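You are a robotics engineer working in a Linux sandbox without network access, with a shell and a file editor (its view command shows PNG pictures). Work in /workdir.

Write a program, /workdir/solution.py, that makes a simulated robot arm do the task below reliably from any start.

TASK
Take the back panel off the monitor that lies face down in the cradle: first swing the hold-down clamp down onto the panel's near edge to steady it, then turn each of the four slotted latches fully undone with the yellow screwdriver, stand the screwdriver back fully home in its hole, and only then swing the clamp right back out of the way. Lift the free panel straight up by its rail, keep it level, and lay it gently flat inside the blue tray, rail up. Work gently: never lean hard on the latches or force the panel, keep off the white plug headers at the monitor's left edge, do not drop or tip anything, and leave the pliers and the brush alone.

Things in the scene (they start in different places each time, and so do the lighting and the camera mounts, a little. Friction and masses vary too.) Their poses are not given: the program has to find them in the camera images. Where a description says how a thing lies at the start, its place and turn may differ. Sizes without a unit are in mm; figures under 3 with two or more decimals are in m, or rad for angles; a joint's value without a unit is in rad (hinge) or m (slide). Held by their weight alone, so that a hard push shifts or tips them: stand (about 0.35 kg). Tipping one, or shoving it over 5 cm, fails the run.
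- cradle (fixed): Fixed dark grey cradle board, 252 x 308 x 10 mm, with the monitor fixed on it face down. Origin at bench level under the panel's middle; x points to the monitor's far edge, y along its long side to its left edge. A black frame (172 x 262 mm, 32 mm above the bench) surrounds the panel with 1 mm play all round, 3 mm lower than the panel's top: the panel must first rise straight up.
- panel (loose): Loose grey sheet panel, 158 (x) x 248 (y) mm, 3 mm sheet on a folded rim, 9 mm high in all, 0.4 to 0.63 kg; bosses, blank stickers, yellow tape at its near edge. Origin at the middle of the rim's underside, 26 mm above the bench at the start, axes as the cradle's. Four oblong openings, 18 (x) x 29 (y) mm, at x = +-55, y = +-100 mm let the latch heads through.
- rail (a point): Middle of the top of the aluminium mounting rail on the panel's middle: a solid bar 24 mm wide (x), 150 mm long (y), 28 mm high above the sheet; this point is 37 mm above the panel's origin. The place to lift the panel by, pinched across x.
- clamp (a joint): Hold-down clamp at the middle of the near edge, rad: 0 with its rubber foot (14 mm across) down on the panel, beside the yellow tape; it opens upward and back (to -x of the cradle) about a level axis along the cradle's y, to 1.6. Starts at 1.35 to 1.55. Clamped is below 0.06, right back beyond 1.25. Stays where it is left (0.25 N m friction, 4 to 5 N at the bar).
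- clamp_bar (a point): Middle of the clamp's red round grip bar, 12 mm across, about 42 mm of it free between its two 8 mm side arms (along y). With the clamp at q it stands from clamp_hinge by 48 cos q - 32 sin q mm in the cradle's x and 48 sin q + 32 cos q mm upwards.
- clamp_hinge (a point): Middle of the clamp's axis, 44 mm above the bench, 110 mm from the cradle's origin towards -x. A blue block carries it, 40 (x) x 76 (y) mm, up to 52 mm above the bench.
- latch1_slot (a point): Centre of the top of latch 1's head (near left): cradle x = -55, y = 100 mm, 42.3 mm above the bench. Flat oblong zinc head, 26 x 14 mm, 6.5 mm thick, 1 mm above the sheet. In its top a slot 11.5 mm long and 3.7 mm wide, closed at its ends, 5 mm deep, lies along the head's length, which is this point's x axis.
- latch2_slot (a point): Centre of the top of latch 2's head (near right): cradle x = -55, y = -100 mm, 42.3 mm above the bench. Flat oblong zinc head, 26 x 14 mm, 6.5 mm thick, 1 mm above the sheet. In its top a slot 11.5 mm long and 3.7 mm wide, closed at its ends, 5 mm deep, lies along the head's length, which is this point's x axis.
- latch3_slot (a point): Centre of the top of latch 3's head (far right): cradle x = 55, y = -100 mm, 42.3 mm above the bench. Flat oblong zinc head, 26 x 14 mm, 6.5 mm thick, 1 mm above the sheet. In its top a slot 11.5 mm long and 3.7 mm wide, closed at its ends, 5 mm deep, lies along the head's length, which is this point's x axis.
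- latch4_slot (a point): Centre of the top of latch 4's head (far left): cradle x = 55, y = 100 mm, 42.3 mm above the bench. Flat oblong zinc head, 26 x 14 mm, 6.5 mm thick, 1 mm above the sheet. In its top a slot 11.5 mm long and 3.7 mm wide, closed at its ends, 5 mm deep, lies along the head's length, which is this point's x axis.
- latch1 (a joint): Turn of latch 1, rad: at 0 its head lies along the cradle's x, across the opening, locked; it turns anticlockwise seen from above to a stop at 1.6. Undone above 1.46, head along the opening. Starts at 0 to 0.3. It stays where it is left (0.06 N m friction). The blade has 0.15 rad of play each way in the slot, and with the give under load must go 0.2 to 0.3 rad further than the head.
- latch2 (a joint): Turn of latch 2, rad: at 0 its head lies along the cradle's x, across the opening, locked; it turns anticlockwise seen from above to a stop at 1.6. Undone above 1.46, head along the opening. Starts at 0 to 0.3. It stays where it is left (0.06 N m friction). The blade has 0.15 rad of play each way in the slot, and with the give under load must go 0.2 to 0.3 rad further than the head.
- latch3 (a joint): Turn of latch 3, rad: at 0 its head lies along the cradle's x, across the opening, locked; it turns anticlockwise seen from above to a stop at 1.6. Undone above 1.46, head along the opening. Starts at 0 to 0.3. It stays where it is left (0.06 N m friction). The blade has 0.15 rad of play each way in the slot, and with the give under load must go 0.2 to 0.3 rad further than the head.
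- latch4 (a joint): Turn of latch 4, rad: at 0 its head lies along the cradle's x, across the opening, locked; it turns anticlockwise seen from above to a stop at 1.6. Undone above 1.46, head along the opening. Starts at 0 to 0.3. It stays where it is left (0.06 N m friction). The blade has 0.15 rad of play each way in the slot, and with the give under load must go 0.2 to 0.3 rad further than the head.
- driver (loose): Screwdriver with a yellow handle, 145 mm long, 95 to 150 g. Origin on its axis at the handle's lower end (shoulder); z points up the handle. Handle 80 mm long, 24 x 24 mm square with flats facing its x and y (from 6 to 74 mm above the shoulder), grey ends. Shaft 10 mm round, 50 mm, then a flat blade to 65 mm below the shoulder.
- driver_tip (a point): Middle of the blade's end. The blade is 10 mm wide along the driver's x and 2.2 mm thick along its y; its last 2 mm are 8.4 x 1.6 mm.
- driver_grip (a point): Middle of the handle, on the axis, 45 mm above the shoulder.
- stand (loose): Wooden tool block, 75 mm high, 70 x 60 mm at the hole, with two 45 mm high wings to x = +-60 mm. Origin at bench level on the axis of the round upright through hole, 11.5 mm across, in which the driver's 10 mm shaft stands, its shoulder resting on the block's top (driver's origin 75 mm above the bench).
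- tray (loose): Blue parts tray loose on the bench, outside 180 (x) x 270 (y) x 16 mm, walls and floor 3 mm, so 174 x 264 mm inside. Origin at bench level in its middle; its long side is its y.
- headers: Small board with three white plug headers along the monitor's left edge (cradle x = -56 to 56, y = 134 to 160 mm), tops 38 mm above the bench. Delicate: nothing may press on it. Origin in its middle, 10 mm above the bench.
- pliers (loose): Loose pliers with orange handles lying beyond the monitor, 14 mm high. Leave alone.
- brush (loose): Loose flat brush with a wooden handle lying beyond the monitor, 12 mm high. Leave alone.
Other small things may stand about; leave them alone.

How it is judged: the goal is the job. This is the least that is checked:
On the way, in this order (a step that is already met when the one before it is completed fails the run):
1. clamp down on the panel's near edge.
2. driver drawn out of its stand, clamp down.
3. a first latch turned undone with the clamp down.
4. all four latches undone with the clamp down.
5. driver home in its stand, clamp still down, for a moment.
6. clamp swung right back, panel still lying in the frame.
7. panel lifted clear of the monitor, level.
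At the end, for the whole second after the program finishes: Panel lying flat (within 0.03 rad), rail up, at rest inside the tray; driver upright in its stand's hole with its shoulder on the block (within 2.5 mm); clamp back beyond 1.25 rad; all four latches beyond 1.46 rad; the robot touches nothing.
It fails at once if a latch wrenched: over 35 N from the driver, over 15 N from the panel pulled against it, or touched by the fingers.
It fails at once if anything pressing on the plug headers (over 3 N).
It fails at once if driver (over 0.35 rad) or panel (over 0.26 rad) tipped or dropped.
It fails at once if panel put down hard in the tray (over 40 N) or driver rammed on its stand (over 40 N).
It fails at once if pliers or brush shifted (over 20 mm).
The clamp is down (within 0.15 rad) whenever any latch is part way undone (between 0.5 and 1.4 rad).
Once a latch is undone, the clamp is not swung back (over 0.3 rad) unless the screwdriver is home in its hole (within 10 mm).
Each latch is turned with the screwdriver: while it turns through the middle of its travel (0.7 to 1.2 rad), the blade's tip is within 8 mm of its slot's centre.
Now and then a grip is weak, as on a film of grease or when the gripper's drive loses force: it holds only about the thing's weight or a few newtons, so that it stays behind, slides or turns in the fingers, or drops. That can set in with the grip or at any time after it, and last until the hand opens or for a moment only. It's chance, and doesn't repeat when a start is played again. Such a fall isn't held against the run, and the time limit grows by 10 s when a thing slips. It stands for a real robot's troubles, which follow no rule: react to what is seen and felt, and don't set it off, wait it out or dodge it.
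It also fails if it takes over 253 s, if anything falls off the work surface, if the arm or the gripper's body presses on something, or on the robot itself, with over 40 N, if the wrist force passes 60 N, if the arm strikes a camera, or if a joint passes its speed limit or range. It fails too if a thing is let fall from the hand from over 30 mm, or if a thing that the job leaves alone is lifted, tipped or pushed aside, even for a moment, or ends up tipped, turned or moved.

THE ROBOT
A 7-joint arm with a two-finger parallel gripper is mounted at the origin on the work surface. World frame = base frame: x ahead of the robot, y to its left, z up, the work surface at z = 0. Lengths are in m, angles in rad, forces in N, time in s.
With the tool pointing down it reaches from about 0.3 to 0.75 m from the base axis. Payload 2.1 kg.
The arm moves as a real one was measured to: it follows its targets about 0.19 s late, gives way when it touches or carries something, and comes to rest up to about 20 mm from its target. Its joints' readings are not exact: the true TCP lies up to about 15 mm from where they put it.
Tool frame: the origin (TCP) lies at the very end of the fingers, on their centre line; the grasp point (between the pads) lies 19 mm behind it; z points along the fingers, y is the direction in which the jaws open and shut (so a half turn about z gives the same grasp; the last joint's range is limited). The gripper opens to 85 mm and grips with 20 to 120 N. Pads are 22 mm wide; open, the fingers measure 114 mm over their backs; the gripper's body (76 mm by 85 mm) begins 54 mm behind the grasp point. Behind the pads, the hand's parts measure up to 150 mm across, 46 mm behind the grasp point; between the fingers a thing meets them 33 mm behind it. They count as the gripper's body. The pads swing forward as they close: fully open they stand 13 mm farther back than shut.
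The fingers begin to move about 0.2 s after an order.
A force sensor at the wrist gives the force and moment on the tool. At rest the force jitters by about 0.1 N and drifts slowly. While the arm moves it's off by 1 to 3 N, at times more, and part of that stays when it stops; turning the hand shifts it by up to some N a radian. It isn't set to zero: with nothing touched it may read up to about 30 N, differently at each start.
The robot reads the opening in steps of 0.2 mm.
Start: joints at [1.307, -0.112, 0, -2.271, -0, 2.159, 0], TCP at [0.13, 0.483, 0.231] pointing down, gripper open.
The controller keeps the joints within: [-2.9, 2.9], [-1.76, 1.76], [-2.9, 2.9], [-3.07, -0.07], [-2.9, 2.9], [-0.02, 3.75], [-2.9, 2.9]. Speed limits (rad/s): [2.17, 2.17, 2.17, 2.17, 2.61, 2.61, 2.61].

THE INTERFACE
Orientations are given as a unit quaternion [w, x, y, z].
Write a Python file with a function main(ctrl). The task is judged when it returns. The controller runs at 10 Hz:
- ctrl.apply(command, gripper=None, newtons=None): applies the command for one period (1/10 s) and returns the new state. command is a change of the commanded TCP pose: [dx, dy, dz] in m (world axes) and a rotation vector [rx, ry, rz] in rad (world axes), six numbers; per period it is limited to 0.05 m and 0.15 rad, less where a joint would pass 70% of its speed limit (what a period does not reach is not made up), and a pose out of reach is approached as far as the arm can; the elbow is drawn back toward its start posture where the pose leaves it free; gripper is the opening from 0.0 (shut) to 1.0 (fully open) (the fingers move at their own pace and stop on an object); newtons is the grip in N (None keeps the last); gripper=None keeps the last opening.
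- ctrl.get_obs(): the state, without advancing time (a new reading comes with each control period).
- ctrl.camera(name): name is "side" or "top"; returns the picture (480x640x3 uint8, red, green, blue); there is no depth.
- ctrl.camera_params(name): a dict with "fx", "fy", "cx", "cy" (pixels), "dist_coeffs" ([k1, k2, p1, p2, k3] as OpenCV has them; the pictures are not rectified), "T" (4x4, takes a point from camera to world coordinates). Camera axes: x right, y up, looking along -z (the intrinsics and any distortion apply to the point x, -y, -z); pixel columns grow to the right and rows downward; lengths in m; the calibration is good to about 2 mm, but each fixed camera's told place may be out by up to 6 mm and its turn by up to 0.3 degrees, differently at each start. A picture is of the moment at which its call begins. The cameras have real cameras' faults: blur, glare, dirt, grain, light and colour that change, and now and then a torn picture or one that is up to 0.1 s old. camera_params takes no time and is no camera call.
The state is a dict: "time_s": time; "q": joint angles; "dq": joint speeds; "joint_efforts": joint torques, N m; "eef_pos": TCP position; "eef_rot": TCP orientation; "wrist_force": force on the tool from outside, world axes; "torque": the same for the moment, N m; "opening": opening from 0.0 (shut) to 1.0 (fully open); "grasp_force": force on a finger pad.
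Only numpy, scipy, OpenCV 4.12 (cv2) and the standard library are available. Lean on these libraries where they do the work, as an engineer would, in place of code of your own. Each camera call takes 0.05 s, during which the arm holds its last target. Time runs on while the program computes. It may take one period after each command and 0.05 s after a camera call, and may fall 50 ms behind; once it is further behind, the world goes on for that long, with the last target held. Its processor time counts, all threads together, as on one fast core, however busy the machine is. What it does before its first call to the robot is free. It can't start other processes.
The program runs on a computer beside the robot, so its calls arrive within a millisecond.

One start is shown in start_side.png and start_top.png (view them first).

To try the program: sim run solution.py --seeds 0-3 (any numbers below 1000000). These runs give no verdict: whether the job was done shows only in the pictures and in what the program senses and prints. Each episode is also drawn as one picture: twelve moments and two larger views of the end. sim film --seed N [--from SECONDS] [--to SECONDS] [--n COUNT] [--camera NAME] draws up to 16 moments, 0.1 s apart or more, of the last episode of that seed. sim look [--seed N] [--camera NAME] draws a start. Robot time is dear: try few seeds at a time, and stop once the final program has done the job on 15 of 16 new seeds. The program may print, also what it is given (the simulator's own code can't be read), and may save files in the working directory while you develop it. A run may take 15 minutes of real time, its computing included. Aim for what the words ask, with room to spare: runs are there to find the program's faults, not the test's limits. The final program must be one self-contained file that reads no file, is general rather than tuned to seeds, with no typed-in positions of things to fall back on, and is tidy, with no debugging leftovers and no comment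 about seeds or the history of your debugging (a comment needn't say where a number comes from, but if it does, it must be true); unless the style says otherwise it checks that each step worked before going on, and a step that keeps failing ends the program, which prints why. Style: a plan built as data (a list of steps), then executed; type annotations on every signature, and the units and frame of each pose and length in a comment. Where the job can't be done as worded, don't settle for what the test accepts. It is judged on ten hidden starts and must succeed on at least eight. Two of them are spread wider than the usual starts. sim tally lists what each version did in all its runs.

View /workdir/start_side.png

View /workdir/start_top.png

```bash
cd /workdir; ls -la; sim --help; sim run --help; sim film --help; sim look --help; nproc; python3 -V; python3 -c "import numpy,scipy,cv2;print(numpy.__version__,scipy.__version__,cv2.__version__)"; pip list 2>/dev/null
```

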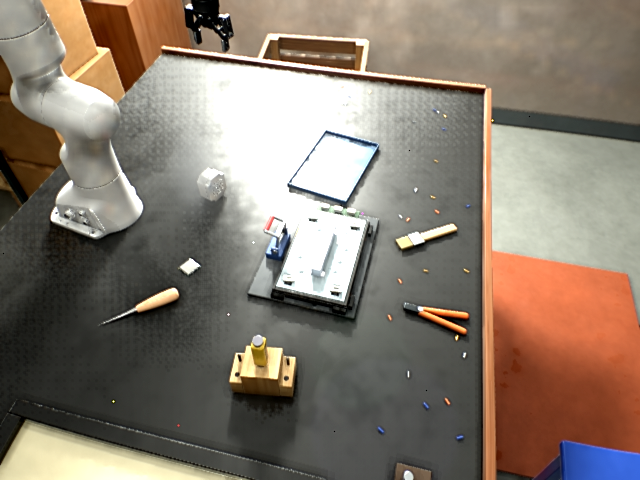

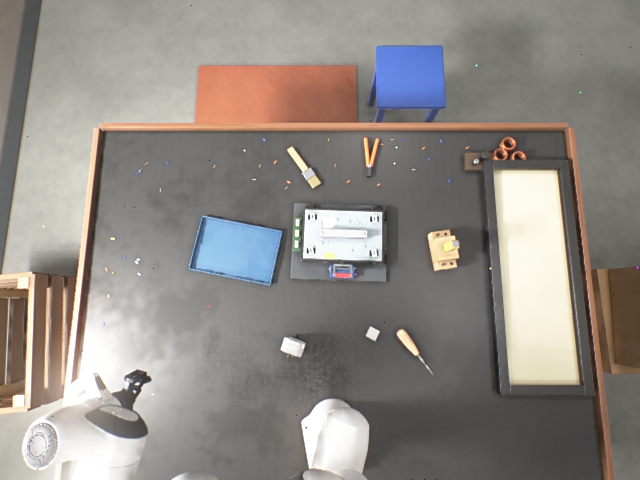

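```text
total 664
drwxr-xr-x  3 agent agent   4096 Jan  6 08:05 .
drwxr-xr-x 23 root  root    4096 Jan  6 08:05 ..
drwxr-xr-x  2 agent agent   4096 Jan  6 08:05 pics
-rw-r--r--  1 agent agent 356946 Jan  1  1970 start_side.png
-rw-r--r--  1 agent agent 304563 Jan  1  1970 start_top.png
usage: sim [-h] {run,look,film,tally} ...

positional arguments:
  {run,look,film,tally}

options:
  -h, --help            show this help message and exit
usage: sim run [-h] [--seeds SEEDS] [--film] program

positional arguments:
  program

options:
  -h, --help     show this help message and exit
  --seeds SEEDS
  --film
usage: sim film [-h] [--seed SEED] [--from START] [--to STOP] [--n N]
                [--camera CAMERA]

options:
  -h, --help       show this help message and exit
  --seed SEED
  --from START
  --to STOP
  --n N
  --camera CAMERA
usage: sim look [-h] [--seed SEED] [--camera CAMERA]

options:
  -h, --help       show this help message and exit
  --seed SEED
  --camera CAMERA
4
Python 3.13.15
2.3.5 1.16.1 4.12.0
```

```bash
cd /workdir; mkdir -p d; cat > probe0.py <<'E'
import numpy as np, cv2, pickle, time, os
def main(ctrl):
    np.set_printoptions(precision=4, suppress=True)
    o=ctrl.get_obs(); print(o)
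    P={n:ctrl.camera_params(n) for n in ('top','side')}
    print(P)
    I={n:[ctrl.camera(n) for i in range(6)] for n in P}
    k=len([f for f in os.listdir('/workdir/d') if f.startswith('s')])
    pickle.dump((P,I,o),open(f'/workdir/d/s{k}.pkl','wb'))
E
sim run probe0.py --seeds 0-0; ls d pics; sim tally
```

```text
seed 0: ran (1.9 s)
  peaks (forces smoothed over 0.04 s; joint_speed as a share of its limit): {'wrist_N': 0.03, 'joint_speed': 0.0}
  printed:
    {'time_s': 0.0, 'q': array([ 1.307 , -0.1044,  0.    , -2.2702, -0.    ,  2.1593,  0.    ]), 'dq': array([-0.0013, -0.0003, -0.0011, -0.    ,  0.0007,  0.0022,  0.0004]), 'joint_efforts': array([ -0.0151, -27.3179,  -0.1159,  22.9254,   0.5739,   2.6109,
            -0.056 ]), 'eef_pos': array([0.1303, 0.4823, 0.228 ]), 'eef_rot': array([ 0.002 ,  0.794 ,  0.608 , -0.0025]), 'wrist_force': array([  3.3506,   6.3952, -10.7091]), 'torque': array([ 0.1681, -0.2114, -0.0772]), 'grasp_force': 0.0, 'opening': 1.0001170960187353}
    {'top': {'fx': 382.3, 'fy': 382.3, 'cx': 320.9, 'cy': 238.3, 'dist_coeffs': array([0., 0., 0., 0., 0.]), 'T': array([[-0.0073,  0.9806, -0.1959,  0.3414],
           [-1.    , -0.0068,  0.0031,  0.0326],
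           [ 0.0017,  0.196 ,  0.9806,  1.2158],
           [ 0.    ,  0.    ,  0.    ,  1.    ]])}, 'side': {'fx': 479.2, 'fy': 479.2, 'cx': 321.4, 'cy': 210.7, 'dist_coeffs': array([ 0.16, -0.22,  0.  ,  0.  ,  0.  ]), 'T': array([[ 0.9743, -0.1668,  0.1513,  0.7374],
           [ 0.2251,  0.7022, -0.6754, -0.7354],
           [ 0.0064,  0.6921,  0.7217,  0.9152],
           [ 0.    ,  0.    ,  0.    ,  1.    ]])}}
1 run
d:
s0.pkl

pics:
version 1, probe0.py: 1 runs, on seeds 0; peak wrist force 0 N, highest fall 0 mm, largest shift of a thing to be left alone 0 mm
The program as it stands hasn't run.
```

```bash
cd /workdir; sed -i 's/; print(o)//; s/    print(P)/    print(P["top"]["T"][:3,3],P["side"]["T"][:3,3])/' probe0.py; for s in 1 2 3 4 5 6 7 8 9 10 11; do sim run probe0.py --seeds $s-$s | tail -2|head -1; done
cat > v.py <<'E'
import pickle,cv2,numpy as np
for n in ('top','side'):
    ims=[pickle.load(open(f'd/s{k}.pkl','rb'))[1][n][0] for k in range(12)]
    cv2.imwrite(f'd/all_{n}.png',np.vstack([np.hstack(ims[i:i+3]) for i in range(0,12,3)])[...,::-1])
E
python3 v.py
```

View /workdir/d/all_top.png

View /workdir/d/all_side.png

```text
    [0.3239 0.0432 1.2368] [ 0.737  -0.7211  0.9296]
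    [0.3353 0.0602 1.2421] [ 0.7333 -0.7171  0.9514]
    [0.3484 0.0434 1.243 ] [ 0.717  -0.7115  0.9159]
    [0.325  0.0301 1.2402] [ 0.7526 -0.7482  0.9441]
    [0.3339 0.055  1.2279] [ 0.72   -0.7244  0.9351]
    [0.361  0.029  1.2303] [ 0.7376 -0.7348  0.9285]
    [0.3207 0.0338 1.2208] [ 0.719  -0.7397  0.9356]
    [0.3559 0.0517 1.2327] [ 0.752  -0.7337  0.9538]
    [0.3343 0.0425 1.2415] [ 0.7505 -0.7189  0.9379]
    [0.3607 0.0335 1.2471] [ 0.7545 -0.7165  0.9542]
    [0.3309 0.0351 1.2474] [ 0.7442 -0.7375  0.9577]
```

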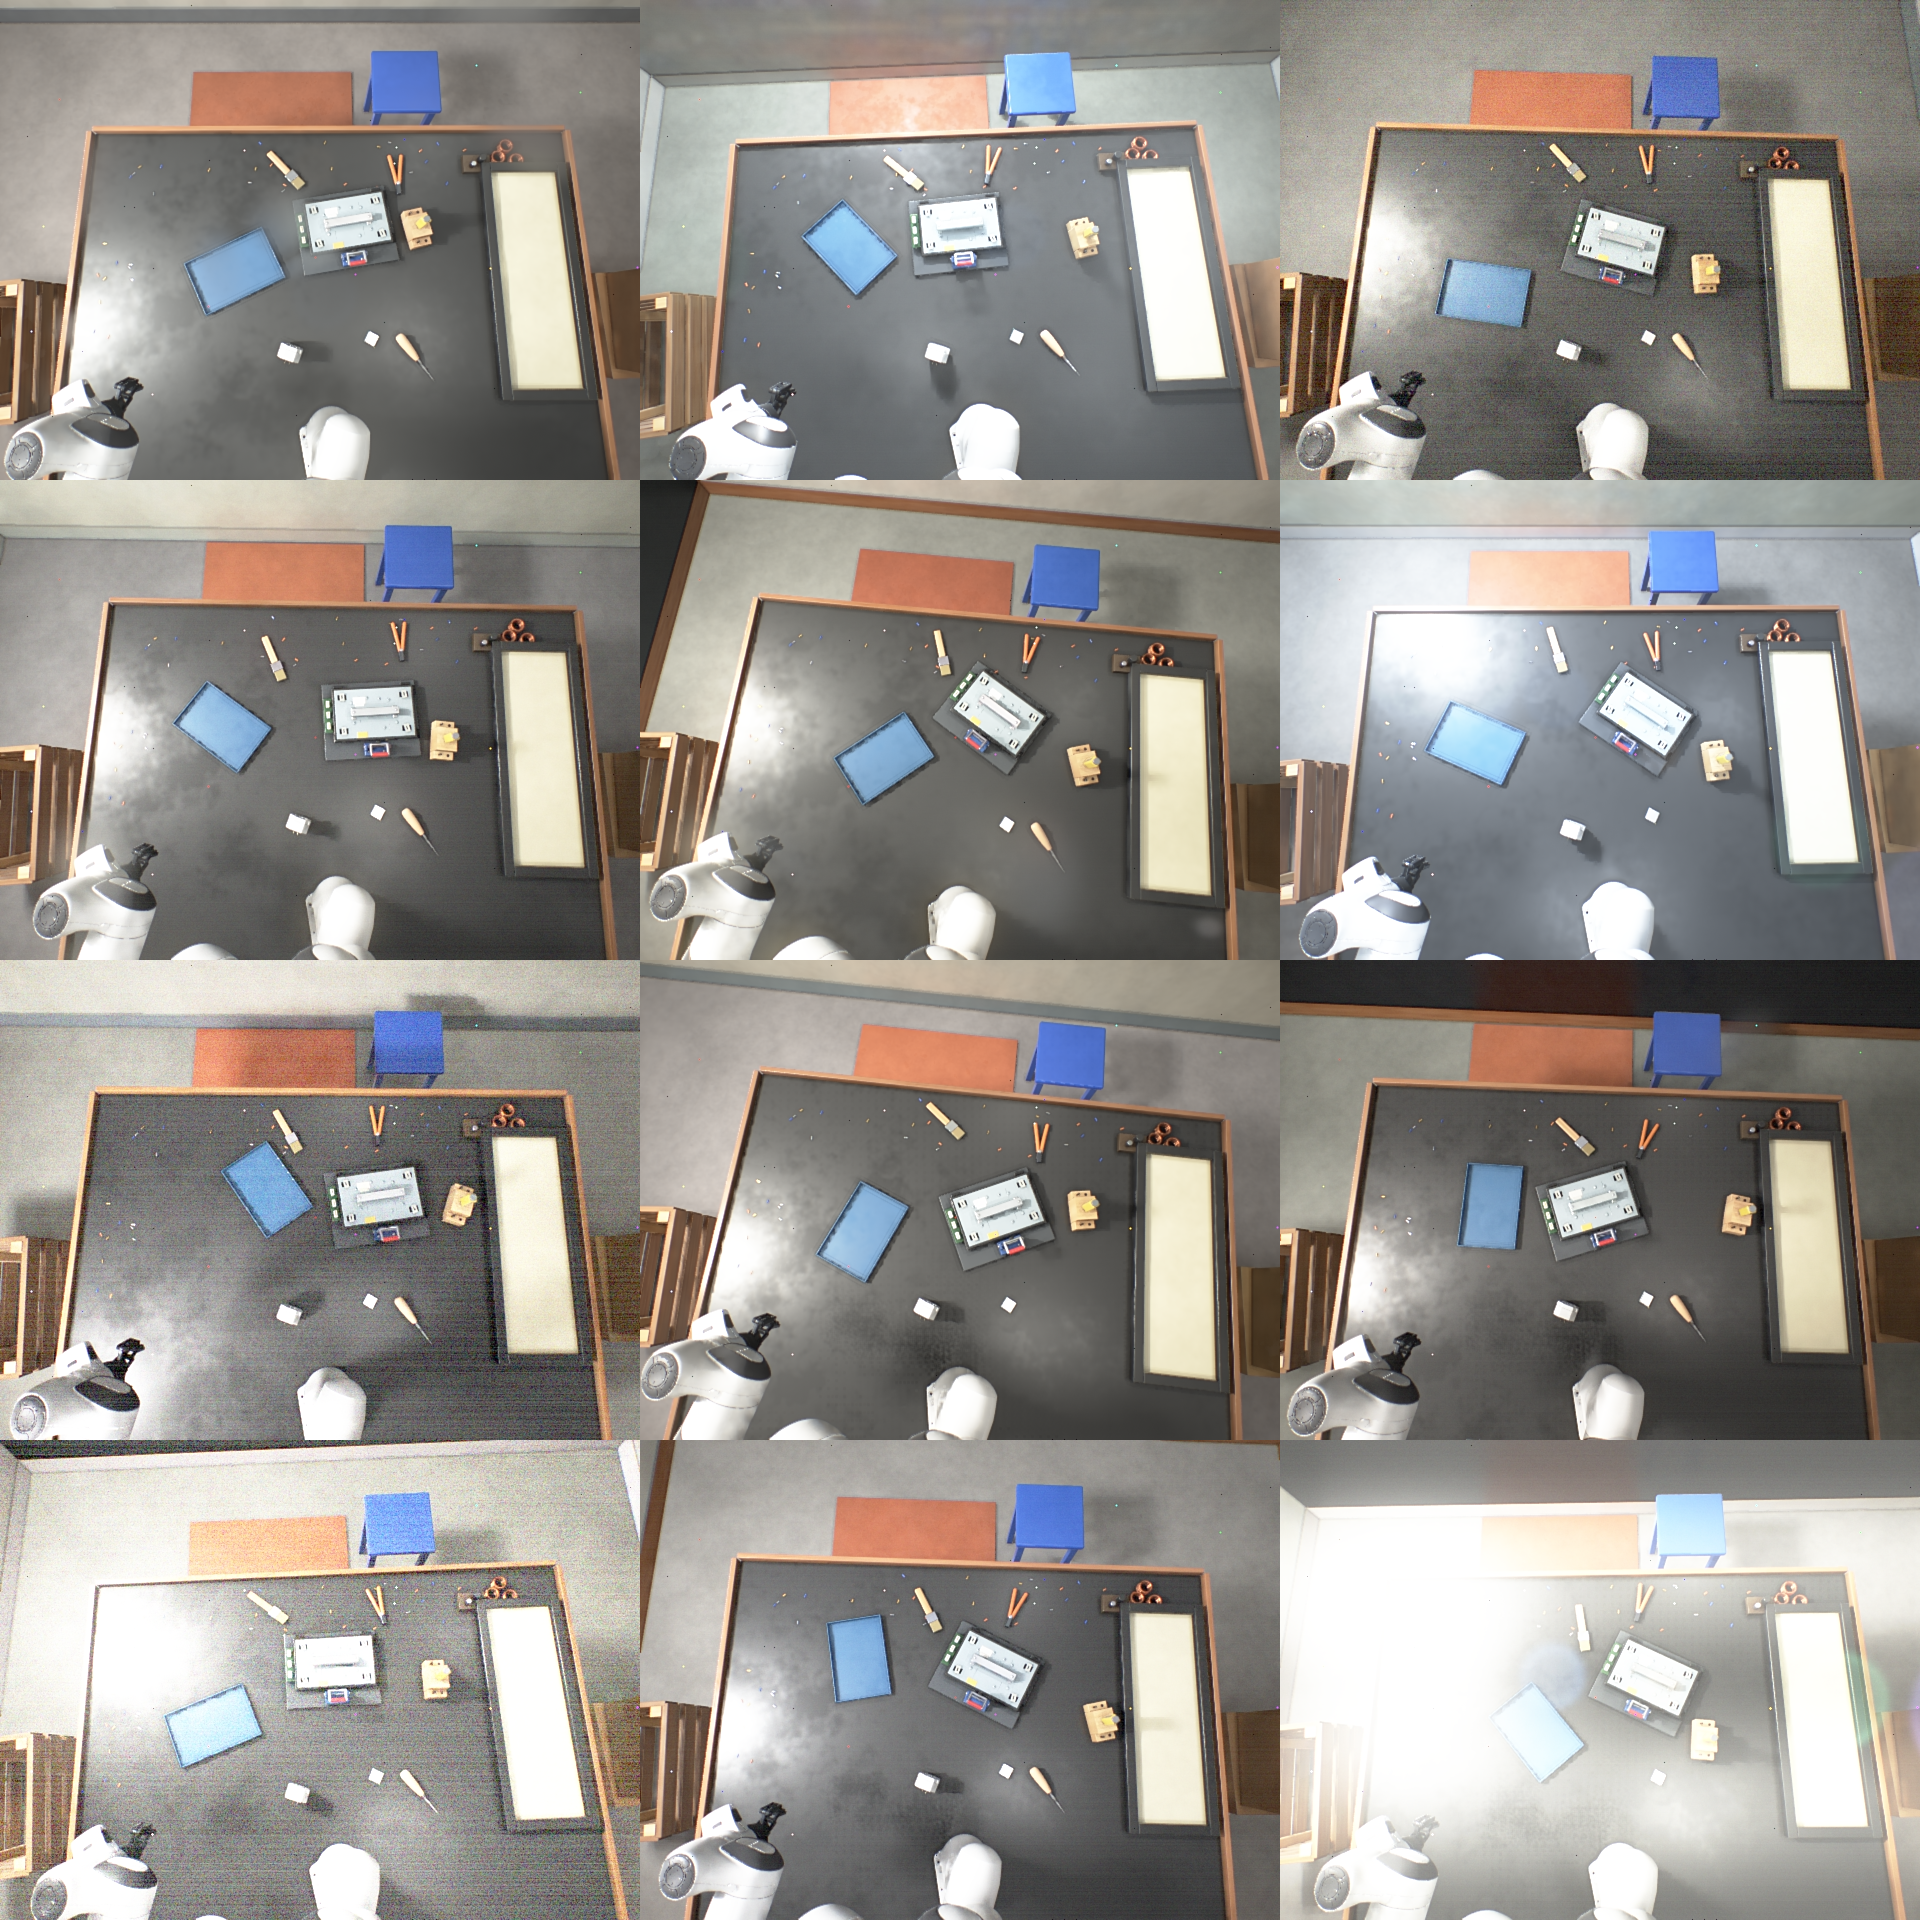

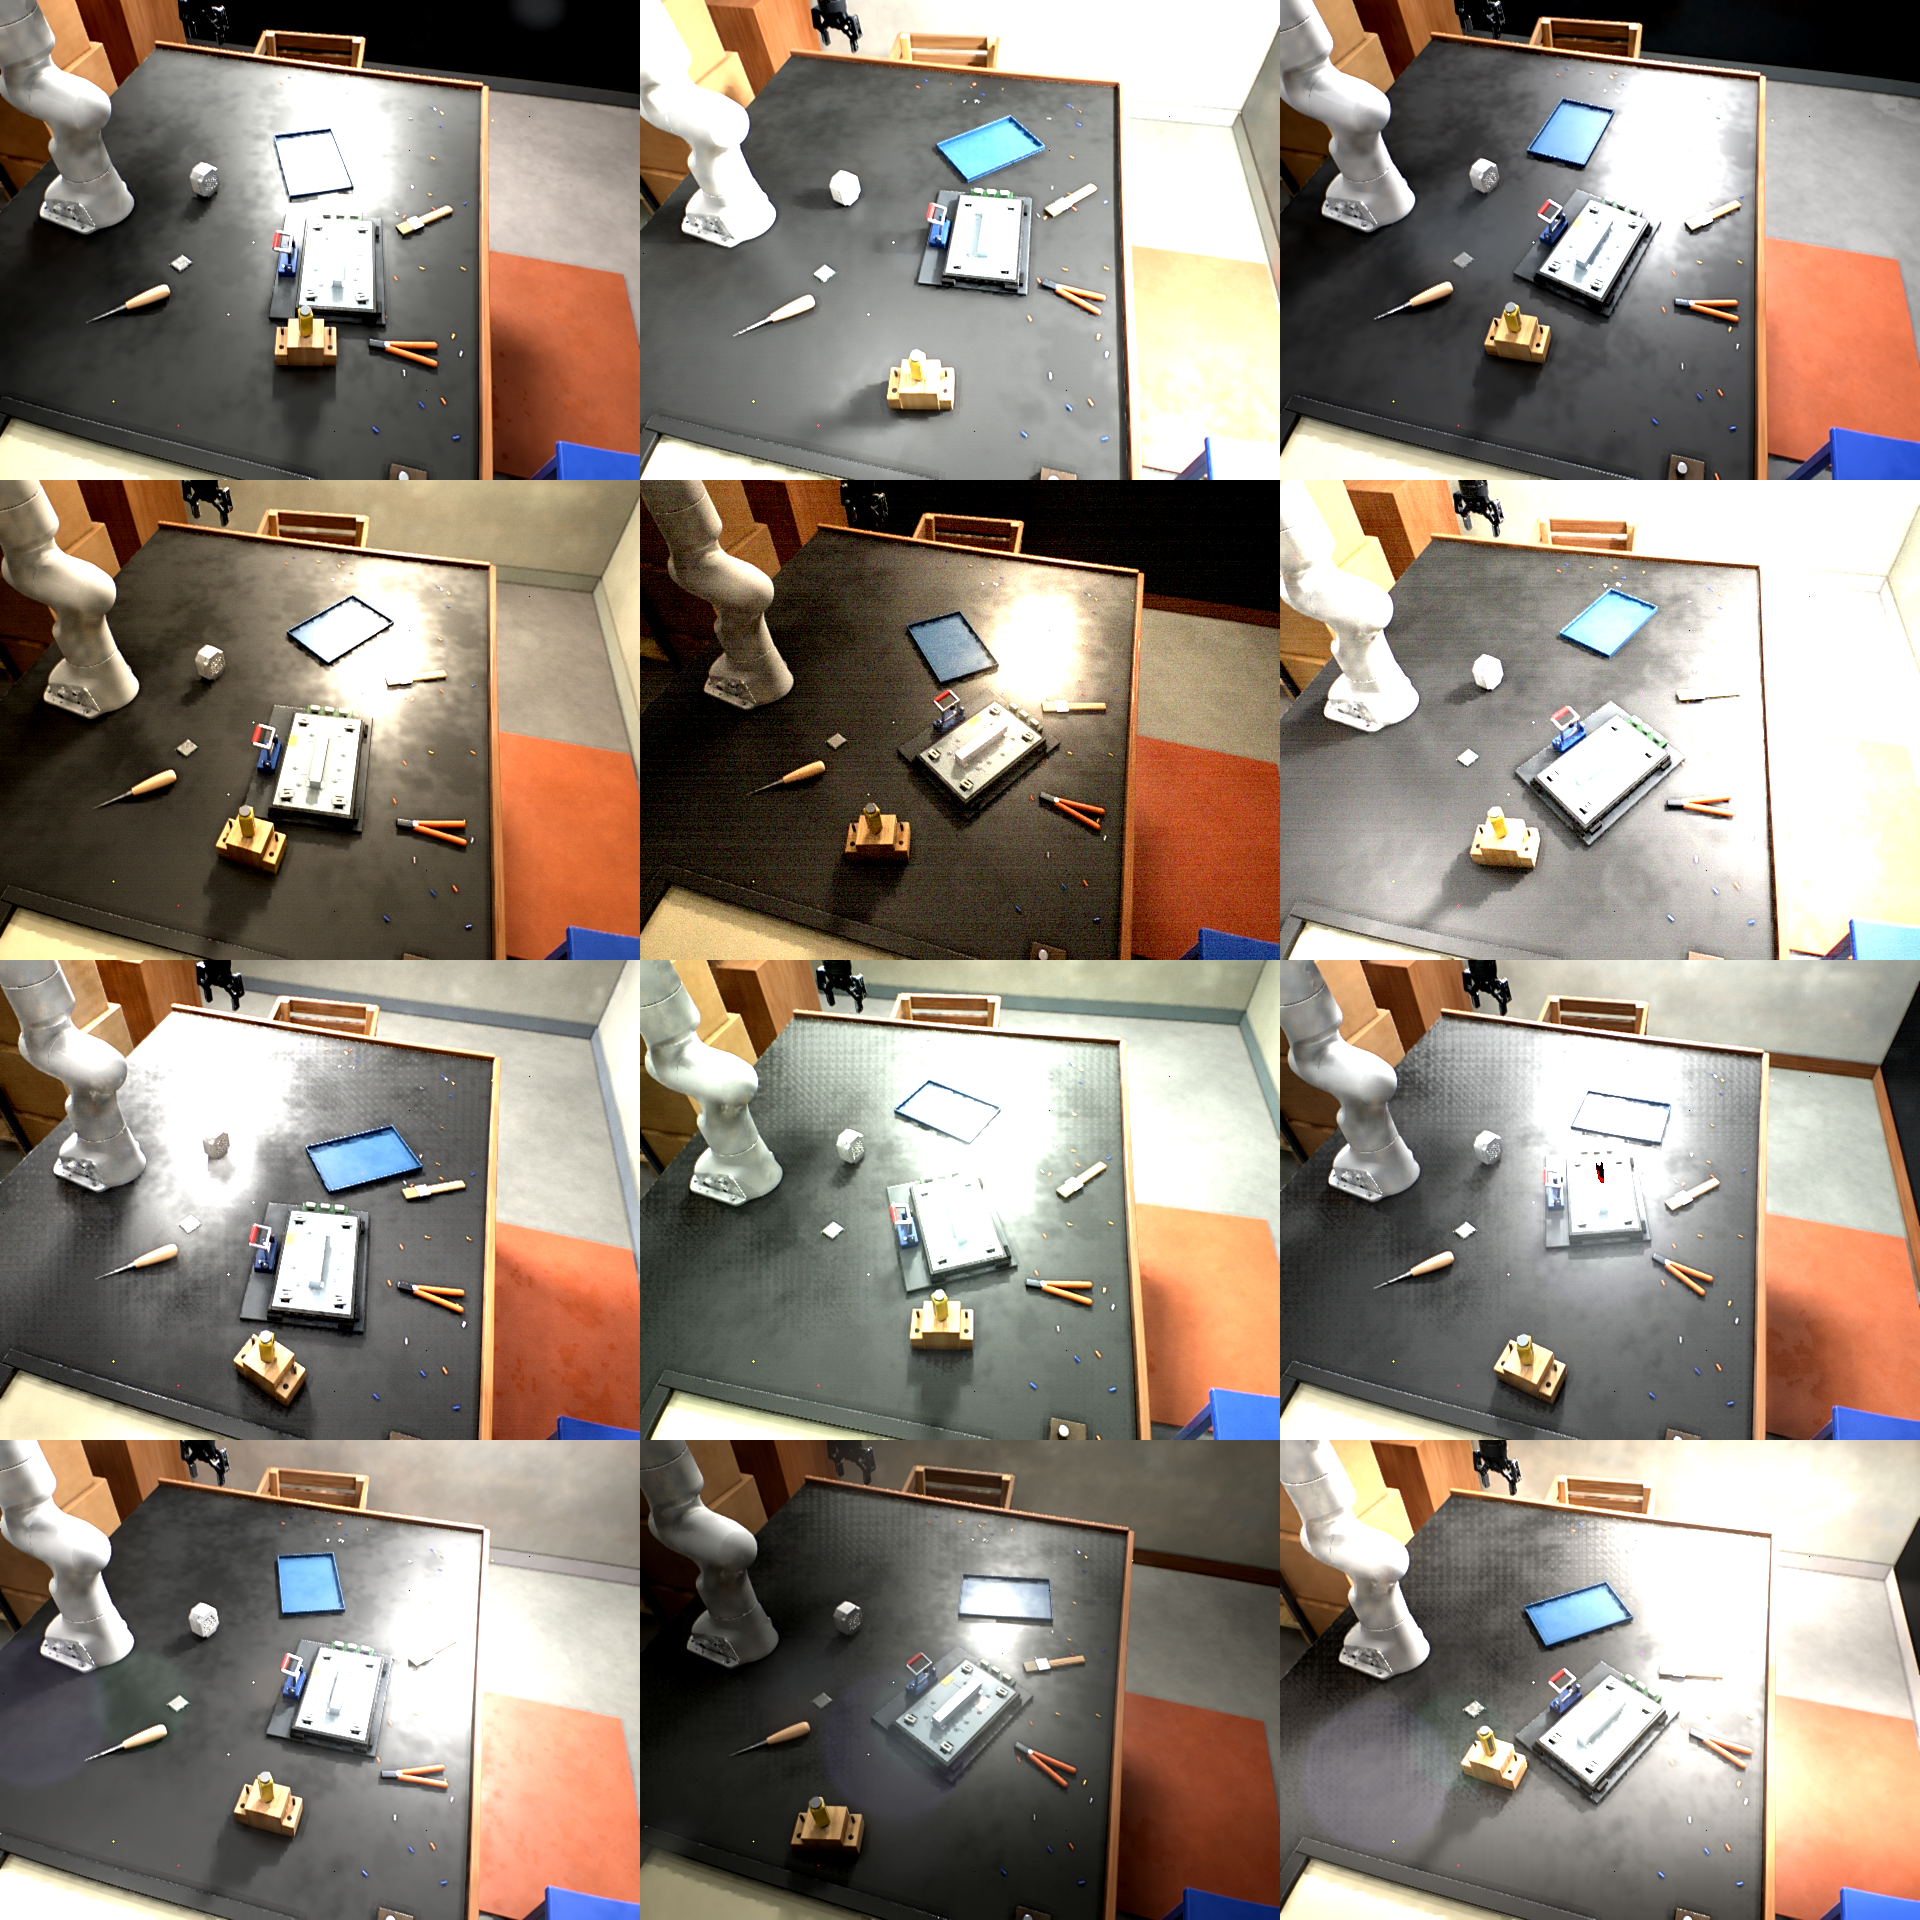

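```bash
cd /workdir; cat > v2.py <<'E'
import pickle,cv2,numpy as np
def crop(k,n,c,w,s):
    I=np.mean(pickle.load(open(f'd/s{k}.pkl','rb'))[1][n],0).astype(np.uint8)
    return cv2.resize(I[c[1]-w:c[1]+w,c[0]-w:c[0]+w],None,fx=s,fy=s,interpolation=cv2.INTER_CUBIC)
a=np.hstack([crop(3,'top',(395,240),80,6),crop(3,'side',(295,305),96,5)])
b=np.hstack([crop(4,'top',(390,245),80,6),crop(10,'side',(295,280),96,5)])
cv2.imwrite('d/z.png',np.vstack([a,b])[...,::-1])
E
python3 v2.py
```

View /workdir/d/z.png

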